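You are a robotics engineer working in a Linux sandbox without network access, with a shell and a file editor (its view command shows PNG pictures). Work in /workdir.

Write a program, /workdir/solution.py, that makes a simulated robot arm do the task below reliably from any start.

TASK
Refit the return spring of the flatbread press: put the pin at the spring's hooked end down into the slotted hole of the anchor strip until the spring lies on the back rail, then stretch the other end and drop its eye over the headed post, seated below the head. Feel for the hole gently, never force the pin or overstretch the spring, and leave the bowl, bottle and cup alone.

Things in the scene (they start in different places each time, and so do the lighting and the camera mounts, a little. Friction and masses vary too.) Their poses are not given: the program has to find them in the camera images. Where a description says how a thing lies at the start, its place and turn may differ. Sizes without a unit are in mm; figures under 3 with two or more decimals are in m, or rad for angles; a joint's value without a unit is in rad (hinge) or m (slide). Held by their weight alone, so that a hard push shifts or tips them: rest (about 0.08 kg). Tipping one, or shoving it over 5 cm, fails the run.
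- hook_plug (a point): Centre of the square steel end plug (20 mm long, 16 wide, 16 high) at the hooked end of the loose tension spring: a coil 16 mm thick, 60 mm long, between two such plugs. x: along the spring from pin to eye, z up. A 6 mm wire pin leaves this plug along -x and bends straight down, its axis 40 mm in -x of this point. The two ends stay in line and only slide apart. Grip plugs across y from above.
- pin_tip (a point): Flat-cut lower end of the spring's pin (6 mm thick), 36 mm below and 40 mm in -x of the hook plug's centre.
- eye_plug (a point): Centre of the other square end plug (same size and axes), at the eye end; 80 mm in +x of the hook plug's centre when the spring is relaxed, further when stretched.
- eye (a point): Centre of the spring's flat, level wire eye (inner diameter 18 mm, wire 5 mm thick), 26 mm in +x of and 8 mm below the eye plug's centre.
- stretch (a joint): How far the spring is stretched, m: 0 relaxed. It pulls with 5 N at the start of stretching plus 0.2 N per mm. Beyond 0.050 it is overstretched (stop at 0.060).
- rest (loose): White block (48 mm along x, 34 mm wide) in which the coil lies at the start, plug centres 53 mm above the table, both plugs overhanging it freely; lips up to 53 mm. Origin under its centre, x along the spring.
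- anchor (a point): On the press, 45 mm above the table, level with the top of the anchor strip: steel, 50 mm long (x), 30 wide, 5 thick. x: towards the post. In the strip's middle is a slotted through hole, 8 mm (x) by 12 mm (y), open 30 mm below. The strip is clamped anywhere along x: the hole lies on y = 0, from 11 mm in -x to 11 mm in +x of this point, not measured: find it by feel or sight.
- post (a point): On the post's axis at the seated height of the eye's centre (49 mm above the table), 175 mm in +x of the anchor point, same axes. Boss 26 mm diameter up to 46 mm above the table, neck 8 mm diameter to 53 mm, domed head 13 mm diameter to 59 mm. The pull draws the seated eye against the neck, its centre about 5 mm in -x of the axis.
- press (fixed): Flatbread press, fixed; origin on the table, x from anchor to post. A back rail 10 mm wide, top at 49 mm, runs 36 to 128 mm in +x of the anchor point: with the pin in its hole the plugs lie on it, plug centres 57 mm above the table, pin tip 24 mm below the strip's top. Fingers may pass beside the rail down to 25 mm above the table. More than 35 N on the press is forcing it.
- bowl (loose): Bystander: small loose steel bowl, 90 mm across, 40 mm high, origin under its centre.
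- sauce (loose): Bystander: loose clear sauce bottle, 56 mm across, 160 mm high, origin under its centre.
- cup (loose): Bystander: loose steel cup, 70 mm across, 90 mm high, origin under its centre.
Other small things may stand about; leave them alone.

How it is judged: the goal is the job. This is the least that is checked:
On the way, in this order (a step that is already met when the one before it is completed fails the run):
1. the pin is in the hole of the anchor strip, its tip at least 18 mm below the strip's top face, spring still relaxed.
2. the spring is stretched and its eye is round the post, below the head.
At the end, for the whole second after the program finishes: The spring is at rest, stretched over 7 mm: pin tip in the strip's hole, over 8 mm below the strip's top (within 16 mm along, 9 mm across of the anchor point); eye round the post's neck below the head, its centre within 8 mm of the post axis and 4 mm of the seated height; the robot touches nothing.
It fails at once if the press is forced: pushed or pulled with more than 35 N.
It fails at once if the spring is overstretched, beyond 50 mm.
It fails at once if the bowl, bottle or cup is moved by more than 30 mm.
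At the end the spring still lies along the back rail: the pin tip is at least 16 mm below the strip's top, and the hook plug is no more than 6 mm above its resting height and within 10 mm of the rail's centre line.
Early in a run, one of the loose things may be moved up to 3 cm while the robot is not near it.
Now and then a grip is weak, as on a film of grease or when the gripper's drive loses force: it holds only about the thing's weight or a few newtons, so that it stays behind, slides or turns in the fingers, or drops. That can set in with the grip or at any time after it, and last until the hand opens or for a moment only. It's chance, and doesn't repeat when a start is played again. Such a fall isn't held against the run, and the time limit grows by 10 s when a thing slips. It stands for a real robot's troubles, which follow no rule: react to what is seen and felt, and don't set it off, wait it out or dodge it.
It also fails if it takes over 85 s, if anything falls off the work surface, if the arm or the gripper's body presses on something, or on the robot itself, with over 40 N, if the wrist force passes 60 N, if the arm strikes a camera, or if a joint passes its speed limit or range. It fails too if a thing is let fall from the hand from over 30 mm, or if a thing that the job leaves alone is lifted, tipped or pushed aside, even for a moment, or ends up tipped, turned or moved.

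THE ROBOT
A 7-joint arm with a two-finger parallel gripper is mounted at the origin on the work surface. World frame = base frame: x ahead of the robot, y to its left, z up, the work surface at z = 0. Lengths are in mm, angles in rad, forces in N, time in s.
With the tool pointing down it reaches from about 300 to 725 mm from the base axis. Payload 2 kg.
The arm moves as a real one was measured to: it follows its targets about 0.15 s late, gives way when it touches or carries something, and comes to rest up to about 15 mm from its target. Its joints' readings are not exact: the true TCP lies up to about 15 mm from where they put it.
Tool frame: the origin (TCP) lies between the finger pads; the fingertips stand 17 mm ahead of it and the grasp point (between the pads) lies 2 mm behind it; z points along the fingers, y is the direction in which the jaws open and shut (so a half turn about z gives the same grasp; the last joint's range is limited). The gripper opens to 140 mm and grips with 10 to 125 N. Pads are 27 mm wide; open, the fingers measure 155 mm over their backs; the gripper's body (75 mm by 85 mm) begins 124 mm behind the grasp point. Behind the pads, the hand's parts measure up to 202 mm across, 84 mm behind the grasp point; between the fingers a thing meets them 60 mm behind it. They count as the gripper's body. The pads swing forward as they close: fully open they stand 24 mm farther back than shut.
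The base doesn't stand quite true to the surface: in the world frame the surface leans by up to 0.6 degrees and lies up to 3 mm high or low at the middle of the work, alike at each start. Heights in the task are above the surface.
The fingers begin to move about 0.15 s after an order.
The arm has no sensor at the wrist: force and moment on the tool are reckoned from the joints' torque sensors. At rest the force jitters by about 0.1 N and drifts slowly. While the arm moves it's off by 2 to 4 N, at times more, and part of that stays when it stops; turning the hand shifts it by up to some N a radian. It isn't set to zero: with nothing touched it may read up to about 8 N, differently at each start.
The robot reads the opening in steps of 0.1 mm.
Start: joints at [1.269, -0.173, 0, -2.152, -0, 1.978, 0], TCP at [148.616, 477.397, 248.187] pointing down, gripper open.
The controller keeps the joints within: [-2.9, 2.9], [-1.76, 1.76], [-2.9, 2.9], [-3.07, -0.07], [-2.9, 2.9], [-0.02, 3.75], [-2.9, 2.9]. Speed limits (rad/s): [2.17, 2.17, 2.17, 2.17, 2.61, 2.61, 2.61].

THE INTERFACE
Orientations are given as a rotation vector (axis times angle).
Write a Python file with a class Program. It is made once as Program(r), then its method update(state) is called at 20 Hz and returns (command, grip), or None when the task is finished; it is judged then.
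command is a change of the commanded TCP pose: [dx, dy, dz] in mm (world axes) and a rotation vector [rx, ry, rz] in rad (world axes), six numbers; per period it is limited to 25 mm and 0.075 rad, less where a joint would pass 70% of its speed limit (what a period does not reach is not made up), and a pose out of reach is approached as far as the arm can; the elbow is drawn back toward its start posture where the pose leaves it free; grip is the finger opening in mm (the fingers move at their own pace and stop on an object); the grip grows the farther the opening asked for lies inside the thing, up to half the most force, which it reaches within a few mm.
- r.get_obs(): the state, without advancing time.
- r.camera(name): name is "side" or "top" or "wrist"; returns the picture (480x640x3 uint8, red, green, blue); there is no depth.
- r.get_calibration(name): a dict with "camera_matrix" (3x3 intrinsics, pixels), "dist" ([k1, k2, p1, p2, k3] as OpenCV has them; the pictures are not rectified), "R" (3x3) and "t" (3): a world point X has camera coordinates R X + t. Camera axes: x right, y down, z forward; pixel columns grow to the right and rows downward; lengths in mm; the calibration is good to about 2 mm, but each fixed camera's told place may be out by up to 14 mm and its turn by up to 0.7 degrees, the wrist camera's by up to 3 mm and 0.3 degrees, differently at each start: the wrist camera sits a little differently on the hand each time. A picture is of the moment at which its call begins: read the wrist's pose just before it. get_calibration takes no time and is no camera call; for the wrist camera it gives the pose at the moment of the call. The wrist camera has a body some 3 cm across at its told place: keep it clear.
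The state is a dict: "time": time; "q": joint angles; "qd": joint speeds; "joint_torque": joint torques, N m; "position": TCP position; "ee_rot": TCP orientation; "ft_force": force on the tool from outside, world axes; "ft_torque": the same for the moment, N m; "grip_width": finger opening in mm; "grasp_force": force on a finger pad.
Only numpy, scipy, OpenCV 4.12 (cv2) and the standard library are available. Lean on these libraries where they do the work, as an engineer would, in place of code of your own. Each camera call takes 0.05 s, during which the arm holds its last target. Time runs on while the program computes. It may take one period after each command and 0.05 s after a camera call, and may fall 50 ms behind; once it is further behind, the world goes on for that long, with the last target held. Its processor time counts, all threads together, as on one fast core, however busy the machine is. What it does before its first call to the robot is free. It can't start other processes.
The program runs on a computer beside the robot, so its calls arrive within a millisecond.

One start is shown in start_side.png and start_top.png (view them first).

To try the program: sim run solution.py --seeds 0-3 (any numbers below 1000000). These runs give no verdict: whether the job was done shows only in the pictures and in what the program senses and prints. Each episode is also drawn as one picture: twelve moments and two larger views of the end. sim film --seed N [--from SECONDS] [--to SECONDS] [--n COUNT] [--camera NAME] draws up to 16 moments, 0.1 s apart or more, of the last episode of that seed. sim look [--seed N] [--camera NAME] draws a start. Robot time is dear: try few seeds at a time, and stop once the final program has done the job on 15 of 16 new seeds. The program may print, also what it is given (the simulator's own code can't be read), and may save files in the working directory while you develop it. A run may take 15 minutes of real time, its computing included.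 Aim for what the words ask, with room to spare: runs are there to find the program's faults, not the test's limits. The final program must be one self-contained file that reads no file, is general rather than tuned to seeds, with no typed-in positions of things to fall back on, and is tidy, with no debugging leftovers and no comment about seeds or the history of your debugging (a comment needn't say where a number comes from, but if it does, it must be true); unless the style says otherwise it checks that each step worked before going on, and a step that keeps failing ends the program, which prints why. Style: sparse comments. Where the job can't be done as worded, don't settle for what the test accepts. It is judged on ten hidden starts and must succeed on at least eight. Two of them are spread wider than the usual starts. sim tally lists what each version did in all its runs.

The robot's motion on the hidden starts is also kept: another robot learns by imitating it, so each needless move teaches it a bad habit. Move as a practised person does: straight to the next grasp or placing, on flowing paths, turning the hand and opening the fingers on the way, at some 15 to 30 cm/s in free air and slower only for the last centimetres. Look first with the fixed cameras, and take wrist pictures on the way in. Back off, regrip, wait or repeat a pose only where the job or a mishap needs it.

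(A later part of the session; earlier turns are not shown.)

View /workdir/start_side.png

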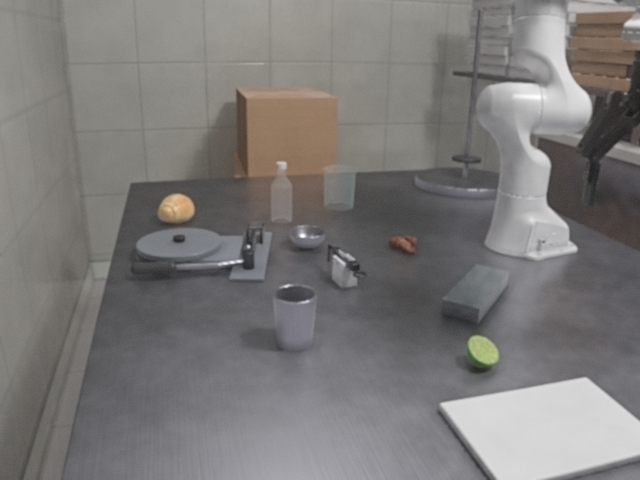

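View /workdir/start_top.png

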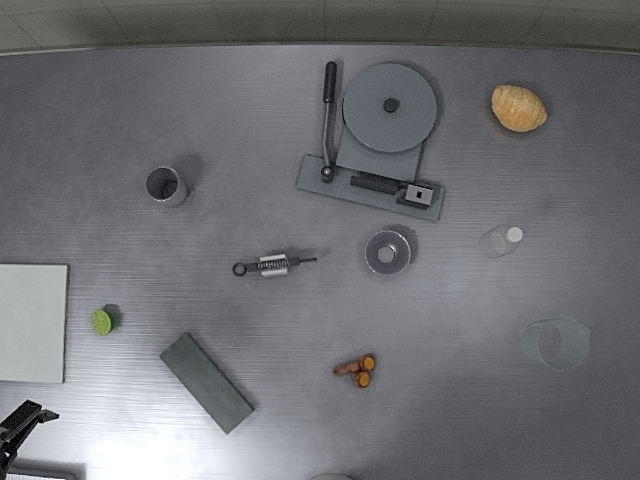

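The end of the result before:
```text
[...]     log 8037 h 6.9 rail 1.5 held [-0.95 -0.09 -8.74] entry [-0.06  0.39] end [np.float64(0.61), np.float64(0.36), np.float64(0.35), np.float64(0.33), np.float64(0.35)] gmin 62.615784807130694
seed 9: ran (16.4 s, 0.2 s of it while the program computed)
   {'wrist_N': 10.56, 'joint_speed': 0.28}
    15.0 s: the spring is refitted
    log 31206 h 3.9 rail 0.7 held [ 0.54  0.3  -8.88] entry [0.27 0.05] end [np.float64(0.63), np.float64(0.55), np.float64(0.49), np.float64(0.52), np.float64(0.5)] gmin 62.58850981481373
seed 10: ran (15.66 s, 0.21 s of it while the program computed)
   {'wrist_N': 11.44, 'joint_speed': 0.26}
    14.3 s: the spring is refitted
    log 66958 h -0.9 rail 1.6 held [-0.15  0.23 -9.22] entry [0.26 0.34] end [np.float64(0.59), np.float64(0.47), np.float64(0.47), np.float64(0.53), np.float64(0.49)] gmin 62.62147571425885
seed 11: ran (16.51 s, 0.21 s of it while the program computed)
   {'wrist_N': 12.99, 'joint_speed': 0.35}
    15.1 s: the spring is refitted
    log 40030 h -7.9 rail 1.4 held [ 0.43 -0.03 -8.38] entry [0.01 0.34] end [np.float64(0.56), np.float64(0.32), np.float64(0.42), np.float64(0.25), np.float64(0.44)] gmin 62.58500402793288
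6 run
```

```bash
cd /workdir; ls -t pics | head -7; python3 - <<'E'
import cv2,numpy as np,glob,os
F=sorted(glob.glob('pics/film_*'),key=os.path.getmtime)[-6:];F.sort(key=lambda f:int(f.split('_')[-1][:-4]))
cv2.imwrite('/tmp/y.png',np.vstack([np.hstack([cv2.resize(cv2.imread(f)[675:1000,130:430],None,fx=2,fy=2) for f in F[i:i+3]]) for i in (0,3)]))
E
python3 dev/show.py 21483 l 8 17 | awk 'NR%2' | cut -c1-190
```

View /tmp/y.png

```text
film_35_11.png
film_35_10.png
film_35_9.png
film_35_8.png
film_35_7.png
film_35_6.png
film_29_9.png
8.03 insert/lower e [-0.1 -0.9 -0.1  0.1  0.2  0.1] b [-0.1 -3.3  2.8 -0.3  0.3 -0.1] F [-1.7 -1.4 -1.0] My0.13 w12.3 g62 tip[-55.1  15.8  29.2] eye[-90.1  10.9  53.7] p-0.2
8.18 insert/lower e [-0.9 -0.6  0.8 -0.0  0.1 -0.0] b [-0.3 -3.4  2.9 -0.3  0.3 -0.1] F [-2.7  0.2 -2.3] My0.35 w12.3 g62 tip[-35.7  10.3  27.8] eye[-70.6   7.7  52.0] p-0.1
8.28 insert/lower e [-1.3  0.0  0.7 -0.0  0.1 -0.1] b [-0.4 -3.4  3.0 -0.3  0.3 -0.1] F [-1.3 -0.9 -2.4] My0.15 w12.3 g62 tip[-24.5   6.8  27.6] eye[-59.3   5.2  51.6] p-0.0
8.43 insert/lower e [-0.3  0.4  0.5 -0.0  0.0 -0.1] b [-0.6 -3.4  3.1 -0.3  0.3 -0.1] F [-2.0 -0.4 -1.4] My0.21 w12.3 g62 tip[-12.5   2.8  27.5] eye[-47.5   2.7  51.7] p-0.1
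8.57 insert/lower e [-0.2  0.9  0.3 -0.1 -0.0 -0.1] b [-0.7 -3.2  3.2 -0.3  0.3 -0.1] F [-2.5 -0.8 -0.9] My0.22 w12.3 g62 tip[-5.2  0.5 27.5] eye[-40.3   0.9  51.6] p-0.1
8.68 insert/lower e [ 0.1  1.1 -0.2 -0.0 -0.1 -0.1] b [-0.7 -3.0  3.2 -0.3  0.3 -0.1] F [-1.5 -0.1 -1.0] My0.13 w12.3 g62 tip[-2.4 -0.4 26.9] eye[-37.4  -0.1  50.8] p0.0
8.82 insert/lower e [ 0.8  0.4 -1.9 -0.1 -0.1 -0.0] b [-0.5 -2.9  2.9 -0.3  0.3 -0.1] F [-0.6 -0.4 -2.3] My0.09 w12.3 g62 tip[-1.1 -0.3 21.1] eye[-36.2  -0.0  45.0] p0.1
8.97 insert/lower e [ 1.2  0.3  0.9 -0.1 -0.2 -0.0] b [-0.3 -2.8  3.0 -0.3  0.3 -0.1] F [-0.6 -0.7 -0.8] My0.13 w12.3 g62 tip[-1.5 -0.5 11.0] eye[-36.5  -0.5  34.7] p0.1
9.07 insert/lower e [ 1.0  0.7  2.4 -0.2 -0.2 -0.0] b [-0.0 -2.6  3.5 -0.4  0.2 -0.1] F [-0.3 -0.6 -2.1] My0.00 w12.3 g62 tip[-1.2 -0.7  5.9] eye[-36.2  -0.9  29.6] p0.1
9.22 insert/lower e [ 0.3  1.1  1.6 -0.1 -0.1 -0.0] b [ 0.2 -2.1  4.5 -0.4  0.2 -0.1] F [-1.6 -0.2 -1.3] My0.16 w12.3 g62 tip[-0.5 -1.2  4.3] eye[-35.6  -1.3  28.1] p0.1
9.38 insert/lower e [-0.5  1.5  0.5 -0.0 -0.1 -0.0] b [-0.0 -1.5  4.8 -0.4  0.2 -0.1] F [-2.5  0.2 -2.4] My0.25 w12.3 g62 tip[ 0.2 -1.4  5.4] eye[-34.9  -1.3  29.4] p-0.0
9.47 insert/lower e [-0.6  1.5 -0.5  0.0 -0.0 -0.0] b [-0.2 -1.1  4.8 -0.4  0.2 -0.1] F [-1.5  0.3 -0.8] My0.11 w12.3 g62 tip[ 0.4 -1.4  6.5] eye[-34.7  -1.3  30.6] p-0.0
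9.62 insert/lower e [ 0.2  0.1 -0.5 -0.0 -0.0 -0.0] b [-0.2 -0.8  4.5 -0.4  0.2 -0.1] F [-0.6 -0.3 -1.1] My0.01 w12.3 g62 tip[-0.1  0.0  6.4] eye[-35.3   0.1  30.5] p-0.0
9.78 insert/lower e [ 0.5 -0.6 -0.1 -0.1 -0.0 -0.0] b [ 0.0 -1.1  4.4 -0.4  0.2 -0.1] F [-2.3 -0.1 -0.8] My0.22 w12.3 g62 tip[-0.5  0.8  5.9] eye[-35.6   0.8  29.9] p0.0
9.88 insert/lower e [ 0.4 -0.5 -0.7 -0.1 -0.0  0.0] b [ 0.1 -1.2  4.3 -0.4  0.2 -0.1] F [-2.5 -0.4 -0.6] My0.18 w12.3 g62 tip[-0.4  0.8  5.9] eye[-35.5   0.7  29.9] p0.0
10.03 insert/lower e [ 0.2 -0.2 -1.2 -0.0 -0.0  0.0] b [ 0.2 -1.3  3.7 -0.4  0.2 -0.1] F [-1.2 -1.1 -0.4] My0.06 w12.3 g62 tip[-0.1  0.4  4.7] eye[-35.2   0.4  28.7] p-0.0
10.18 insert/lower e [ 0.1 -0.1  0.2 -0.0 -0.0  0.0] b [ 0.3 -1.4  3.7 -0.4  0.2 -0.1] F [-1.7 -0.3 -2.6] My0.03 w12.3 g62 tip[-0.2  0.3  1.6] eye[-35.3   0.2  25.7] p-0.0
10.28 insert/lower e [ 0.1 -0.1  0.8 -0.1 -0.0  0.0] b [ 0.3 -1.4  3.9 -0.4  0.2 -0.1] F [-1.1 -0.7 -1.9] My0.10 w12.3 g62 tip[-0.1  0.3 -0.1] eye[-35.3   0.2  24.0] p-0.0
10.43 insert/lower e [ 0.1  0.1 -0.0 -0.0 -0.0 -0.0] b [ 0.4 -1.4  4.0 -0.5  0.2 -0.1] F [-1.2 -0.5 -1.4] My0.09 w12.3 g62 tip[ 0.0  0.1 -1.0] eye[-35.2   0.1  23.1] p-0.0
10.57 insert/lower e [ 0.0 -0.1 -0.5 -0.0  0.0 -0.0] b [ 0.4 -1.4  3.8 -0.5  0.2 -0.1] F [-1.1 -0.3 -1.3] My0.04 w12.3 g62 tip[-0.0  0.3 -2.0] eye[-35.2   0.4  22.1] p-0.0
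10.68 insert/lower e [ 0.1 -0.3 -0.1 -0.0  0.0 -0.0] b [ 0.4 -1.5  3.7 -0.5  0.2 -0.1] F [-1.0 -1.4 -0.4] My0.02 w12.3 g62 tip[-0.1  0.5 -3.6] eye[-35.3   0.6  20.5] p-0.0
10.82 insert/lower e [ 0.1 -0.2 -0.6  0.0  0.0  0.0] b [ 0.5 -1.5  3.6 -0.5  0.2 -0.1] F [-0.7 -0.5 -0.5] My0.01 w12.3 g62 tip[-0.0  0.4 -6.5] eye[-35.2   0.4  17.6] p-0.0
10.97 insert/lower e [ 0.1 -0.3 -0.2 -0.0  0.0  0.0] b [ 0.5 -1.6  3.4 -0.5  0.2 -0.1] F [-0.4 -0.9 -1.2] My-0.08 w12.3 g62 tip[ -0.1   0.4 -11.2] eye[-35.3   0.4  12.9] p-0.0
11.07 insert/lower e [ 0.1 -0.3  0.6 -0.0 -0.0  0.0] b [ 0.5 -1.7  3.5 -0.5  0.2 -0.1] F [-1.4 -0.8 -1.0] My0.10 w12.3 g62 tip[ -0.0   0.6 -14.9] eye[-35.2   0.5   9.1] p-0.0
11.22 insert/lower e [ 0.0  0.1  0.6 -0.0 -0.0 -0.0] b [ 0.6 -1.7  3.8 -0.5  0.2 -0.1] F [-1.0  0.1  0.2] My-0.15 w12.3 g63 tip[ -0.0   0.2 -19.1] eye[-35.2   0.2   5.0] p-0.0
11.38 insert/lower e [-0.8  0.6 -0.7  0.1  0.0 -0.0] b [ 0.3 -1.5  3.6 -0.4  0.2 -0.1] F [-2.4 -2.1 -0.4] My0.13 w12.3 g63 tip[  0.9  -0.4 -19.9] eye[-34.4  -0.4   4.3] p-0.1
11.47 insert/lower e [-0.8  0.7 -1.4  0.1  0.1 -0.0] b [ 0.0 -1.3  3.2 -0.4  0.2 -0.1] F [-2.6 -2.3  1.2] My0.08 w12.3 g63 tip[  0.9  -0.4 -20.2] eye[-34.3  -0.4   4.0] p-0.1
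11.62 hook/move_st e [-1.0  0.9 -2.9  0.2  0.1 -0.0] b [-0.4 -0.9  2.1 -0.4  0.2 -0.2] F [-2.4 -2.4  3.5] My-0.11 w12.3 g63 tip[  1.3  -0.8 -20.8] eye[-34.0  -0.6   3.6] p-0.2
11.78 hook/move_st e [-1.2  1.2 -3.5  0.3  0.1 -0.0] b [-0.9 -0.4  0.6 -0.3  0.2 -0.2] F [-1.9 -1.7  6.0] My-0.04 w12.3 g63 tip[  1.7  -1.1 -21.3] eye[-33.7  -0.9   3.2] p-0.2
11.88 hook/move_st e [-1.3  1.2 -2.9  0.3 -0.0  0.0] b [-1.3 -0.1 -0.3 -0.3  0.2 -0.2] F [-1.9 -1.1  5.3] My0.14 w12.3 g63 tip[  1.7  -1.0 -21.5] eye[-33.7  -0.9   3.2] p-0.3
12.03 hook/move_st e [-1.3  1.1  1.5  0.1 -0.3  0.1] b [-1.8  0.3 -0.2 -0.3  0.2 -0.1] F [ 0.1 -1.7  2.8] My-0.32 w12.3 g63 tip[  2.1  -0.7 -24.1] eye[-34.0  -0.9   4.1] p-1.6
12.18 hook/move_st e [ 1.1  1.0  3.9 -0.1 -0.4  0.1] b [-1.6  0.6  0.8 -0.3  0.1 -0.1] F [-1.2 -0.7 -1.3] My0.17 w12.3 g63 tip[  0.8  -0.6 -25.2] eye[-36.5  -1.1   8.1] p-3.7
12.28 hook/move_st e [ 1.5  0.6  3.4 -0.2 -0.2  0.1] b [-1.3  0.7  1.7 -0.3  0.1 -0.1] F [-0.8 -1.7 -1.9] My-0.17 w12.3 g62 tip[  1.1  -0.3 -24.5] eye[-37.3  -0.7  12.6] p-5.2
12.43 hook/move_st e [ 1.9 -0.1  0.9 -0.1 -0.1  0.2] b [-0.4  0.7  2.4 -0.3  0.1 -0.1] F [-2.3 -0.2 -1.4] My0.56 w12.3 g62 tip[  2.0   0.3 -21.7] eye[-37.0  -0.2  17.7] p-6.1
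12.57 hook/move_st e [ 1.2 -1.0  0.3 -0.0 -0.1 -0.2] b [ 0.0  0.5  2.5 -0.3  0.1 -0.1] F [-6.7 -1.1 -1.7] My2.09 w12.3 g62 tip[  5.1   0.6 -20.7] eye[-33.9   1.0  18.7] p-6.1
12.68 hook/move_st e [ 1.0 -1.9  0.8 -0.1  0.0 -0.3] b [ 0.3  0.1  2.7 -0.3  0.1 -0.1] F [-7.0 -2.3 -0.3] My2.56 w12.3 g62 tip[  8.7   1.2 -21.0] eye[-30.3   2.0  18.2] p-6.0
12.82 hook/move_st e [ 0.0 -1.5  0.3  0.1  0.1 -0.2] b [ 0.3 -0.3  2.8 -0.3  0.1 -0.1] F [-10.0  -1.0  -1.5] My3.30 w12.3 g62 tip[ 17.5   1.0 -19.9] eye[-21.4   1.6  18.8] p-5.9
12.97 hook/move_st e [-0.3 -1.5  0.9  0.0  0.0 -0.3] b [ 0.2 -0.6  2.9 -0.3  0.1 -0.2] F [-11.6   0.3  -0.8] My3.64 w12.3 g62 tip[ 25.2   1.1 -19.8] eye[-13.4   1.9  18.1] p-5.5
13.07 hook/move_st e [-0.1 -1.4  1.2  0.0 -0.0 -0.2] b [ 0.2 -0.8  3.2 -0.3  0.1 -0.2] F [-12.1  -1.0  -0.5] My4.07 w12.3 g62 tip[ 30.1   1.1 -19.5] eye[-8.3  1.7 17.8] p-5.3
13.22 hook/move_st e [ 0.1 -1.1  1.2 -0.0 -0.1 -0.1] b [ 0.2 -1.2  3.6 -0.3  0.1 -0.2] F [-14.0  -0.8  -1.7] My4.49 w12.3 g62 tip[ 35.4   1.0 -19.1] eye[-2.9  1.5 17.6] p-5.0
13.38 hook/move_st e [ 0.2 -0.8  1.6 -0.1 -0.1 -0.1] b [ 0.2 -1.6  4.2 -0.3  0.0 -0.2] F [-13.7  -0.2  -1.4] My4.57 w12.3 g62 tip[ 37.5   1.0 -19.1] eye[-0.7  1.1 17.2] p-4.9
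13.47 hook/move_st e [ 0.5 -0.6  1.5 -0.1 -0.1  0.0] b [ 0.4 -1.8  4.7 -0.4  0.0 -0.2] F [-13.7  -0.5  -1.1] My4.47 w12.3 g62 tip[ 37.6   0.9 -18.9] eye[-0.5  0.8 17.4] p-4.9
13.62 hook/move_st e [ 0.5 -0.6  1.1 -0.1 -0.1 -0.0] b [ 0.6 -2.0  5.2 -0.4 -0.0 -0.2] F [-14.1  -0.5  -1.5] My4.48 w12.3 g62 tip[ 37.7   0.9 -18.6] eye[-0.5  0.8 17.6] p-4.9
13.78 hook/move_st e [ 0.8 -0.5  0.2 -0.1  0.0  0.0] b [ 0.9 -2.3  5.4 -0.4 -0.0 -0.2] F [-13.7  -0.2  -2.0] My4.45 w12.3 g62 tip[ 37.2   0.8 -18.2] eye[-0.8  0.6 17.6] p-4.7
13.88 hook/move_st e [ 0.5 -0.5 -0.2 -0.1  0.1  0.0] b [ 1.1 -2.4  5.4 -0.4  0.0 -0.2] F [-14.1  -0.9  -2.0] My4.34 w12.3 g62 tip[ 37.2   0.9 -18.3] eye[-0.5  0.6 16.6] p-4.3
14.03 hook/move_st e [-0.6 -0.8 -0.5 -0.1  0.3 -0.0] b [ 0.9 -2.7  5.3 -0.4  0.1 -0.2] F [-13.2  -1.8  -2.9] My4.33 w12.3 g62 tip[ 37.4   0.9 -19.2] eye[  0.4   0.9  13.1] p-3.3
14.18 hook/move_st e [-1.4 -0.9 -0.5 -0.1  0.3 -0.1] b [ 0.2 -3.1  5.1 -0.4  0.1 -0.3] F [-15.0   0.7  -1.6] My4.43 w12.3 g62 tip[ 37.3   0.9 -20.0] eye[ 0.9  0.9  9.1] p-2.0
14.28 hook/move_st e [-1.3 -0.8 -0.4 -0.1  0.3 -0.0] b [-0.2 -3.3  5.0 -0.5  0.2 -0.3] F [-13.1   0.4  -0.8] My4.10 w12.3 g62 tip[ 36.8   0.9 -20.7] eye[ 0.9  0.8  6.3] p-1.2
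14.43 hook/move_st e [-0.7 -0.5 -0.2 -0.1  0.2  0.0] b [-0.6 -3.5  4.9 -0.5  0.2 -0.3] F [-13.4   0.4   2.2] My4.23 w12.3 g63 tip[ 35.5   0.7 -21.5] eye[ 0.2  0.4  2.4] p0.0
14.57 hook/move_st e [-1.0  0.1 -1.5 -0.1  0.1  0.1] b [-1.1 -3.5  4.4 -0.5  0.2 -0.3] F [-14.2   0.7  -0.4] My3.98 w12.3 g63 tip[ 35.4   0.4 -20.3] eye[ 0.5 -0.1  2.1] p0.7
14.68 hook/move_st e [-0.9  0.2 -1.8 -0.1  0.1  0.2] b [-1.4 -3.5  3.9 -0.5  0.3 -0.2] F [-13.8   1.3  -1.1] My3.94 w12.3 g63 tip[ 35.4   0.3 -20.0] eye[ 0.5 -0.2  2.0] p0.8
14.82 hook/move_st e [-0.6  0.2 -1.8 -0.1  0.1  0.2] b [-1.7 -3.4  3.1 -0.5  0.3 -0.2] F [-14.0   1.3   0.0] My3.94 w12.3 g63 tip[ 35.5   0.2 -20.0] eye[ 0.6 -0.2  1.9] p0.8
14.97 hook/move_st e [-0.6  0.2 -1.7 -0.1  0.1  0.2] b [-2.0 -3.4  2.3 -0.6  0.3 -0.2] F [-14.2   1.3   0.8] My3.96 w12.3 g63 tip[ 35.5   0.4 -20.0] eye[ 0.6 -0.2  1.9] p0.8
15.07 hook/move_st e [-0.6  0.2 -1.7 -0.1  0.1  0.2] b [-2.1 -3.3  1.8 -0.6  0.3 -0.1] F [-14.1   1.4   1.3] My3.98 w12.3 g63 tip[ 35.5   0.3 -20.0] eye[ 0.6 -0.2  1.9] p0.8
15.22 hook/move_st e [-0.6  0.2 -1.6 -0.1  0.1  0.2] b [-2.4 -3.2  1.1 -0.6  0.4 -0.1] F [-14.4   1.6   2.6] My4.02 w12.3 g63 tip[ 35.5   0.2 -20.1] eye[ 0.6 -0.3  1.8] p0.8
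15.32 hook e [-0.6  0.2 -1.6 -0.1  0.1  0.2] b [-2.6 -3.2  0.6 -0.6  0.4 -0.1] F [-14.5   1.6   3.8] My4.05 w12.3 g63 tip[ 35.5   0.2 -20.1] eye[ 0.6 -0.3  1.8] p0.8
15.43 hook e [-0.6  0.3 -1.5 -0.1  0.1  0.2] b [-2.7 -3.1  0.2 -0.6  0.4 -0.0] F [-14.6   1.9   4.2] My4.07 w12.3 g63 tip[ 35.5   0.2 -20.1] eye[ 0.6 -0.3  1.7] p0.8
15.53 hook e [-0.8  0.3 -1.4 -0.1  0.1  0.2] b [-2.9 -3.0 -0.2 -0.6  0.4 -0.0] F [-14.4   2.2   5.3] My4.01 w12.3 g63 tip[ 35.5   0.2 -20.1] eye[ 0.6 -0.3  1.7] p0.8
15.62 hook e [-1.6  0.4 -1.1 -0.0  0.0  0.1] b [-3.4 -3.0 -0.6 -0.6  0.4  0.0] F [-11.4   0.9   4.6] My3.13 w12.3 g63 tip[ 35.0  -0.0 -20.3] eye[ 0.1 -0.4  1.7] p0.8
15.72 hook e [ 2.4  0.9 -0.4  0.0 -0.3  0.3] b [-3.1 -2.7 -0.8 -0.6  0.4  0.0] F [-8.1  1.2  5.2] My2.34 w12.3 g63 tip[ 29.2  -0.3 -20.0] eye[-5.7 -0.9  1.6] p0.9
15.82 hook e [ 2.3  0.5 -0.1 -0.0  0.0  0.3] b [-2.3 -2.6 -0.8 -0.6  0.4  0.1] F [-0.8  1.2  3.2] My0.02 w12.3 g63 tip[ 28.0   0.2 -21.0] eye[-7.0 -0.5  1.8] p0.5
15.93 let_go e [ 2.0  0.4 -0.0  0.0  0.0  0.2] b [-1.7 -2.5 -0.8 -0.6  0.4  0.1] F [-0.9  1.4  4.0] My0.36 w12.3 g63 tip[ 28.1   0.2 -21.1] eye[-7.0 -0.4  1.8] p0.4
16.02 let_go e [ 1.9  0.3 -0.0  0.0  0.0  0.2] b [-1.1 -2.4 -0.9 -0.6  0.4  0.2] F [-1.8  1.1  4.3] My0.55 w12.3 g63 tip[ 28.1   0.2 -21.1] eye[-7.0 -0.3  1.8] p0.4
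16.12 let_go/move e [ 1.9  0.0  0.5 -0.0  0.0  0.2] b [-0.5 -2.4 -0.8 -0.6  0.4  0.2] F [ 0.2 -0.7 -0.0] My0.04 w22.3 g0 tip[ 28.2   0.5 -21.5] eye[-6.9 -0.0  1.3] p0.5
16.23 let_go/move e [ 0.3 -1.4  1.7 -0.1 -0.0  0.0] b [-0.3 -2.7 -0.4 -0.6  0.4  0.2] F [-1.5 -1.0 -0.6] My0.21 w46.3 g0 tip[ 29.7   1.5 -22.7] eye[-5.3  1.4  0.1] p0.5
16.32 let_go/move e [-1.4 -1.7  2.3 -0.1 -0.0 -0.1] b [-0.6 -3.2  0.3 -0.7  0.4  0.2] F [-1.6 -0.8 -0.4] My0.20 w48.0 g0 tip[ 31.3   1.4 -22.5] eye[-3.7  1.7  0.3] p0.5
16.43 let_go/move e [-2.3  0.9  3.8  0.1  0.1 -0.1] b [-1.0 -3.2  0.8 -0.6  0.4  0.2] F [-1.9 -1.4 -1.9] My0.27 w48.0 g0 tip[ 32.1  -1.2 -19.8] eye[-2.9 -0.9  3.2] p0.4
16.52 let_go/move e [-2.2  2.9  5.4  0.2  0.0 -0.1] b [-1.2 -2.9  1.5 -0.6  0.4  0.2] F [-1.8 -0.6 -2.1] My0.27 w48.0 g0 tip[ 31.7  -3.2 -11.9] eye[-3.4 -3.1 11.0] p0.4
16.62 let_go/move e [-1.9  3.7  4.0  0.2 -0.0 -0.1] b [-1.5 -2.4  2.1 -0.6  0.4  0.2] F [-2.1 -1.5 -1.7] My0.33 w48.0 g0 tip[30.7 -4.0  2.2] eye[-4.3 -4.1 24.9] p0.5
16.73 let_go/move e [-1.4  3.2 -0.4  0.3 -0.0 -0.1] b [-1.7 -2.0  2.2 -0.6  0.4  0.2] F [-1.4 -0.8  0.6] My0.21 w48.0 g0 tip[29.7 -3.6 18.4] eye[-5.3 -3.6 41.2] p0.5
16.88  e [  0.2   0.5 -10.1   0.3  -0.1  -0.1] b [-1.8 -1.8  2.0 -0.6  0.4  0.2] F [-1.1 -0.6  0.5] My0.20 w48.0 g0 tip[28.1 -0.9 32.7] eye[-6.9 -1.0 55.4] p0.5
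```

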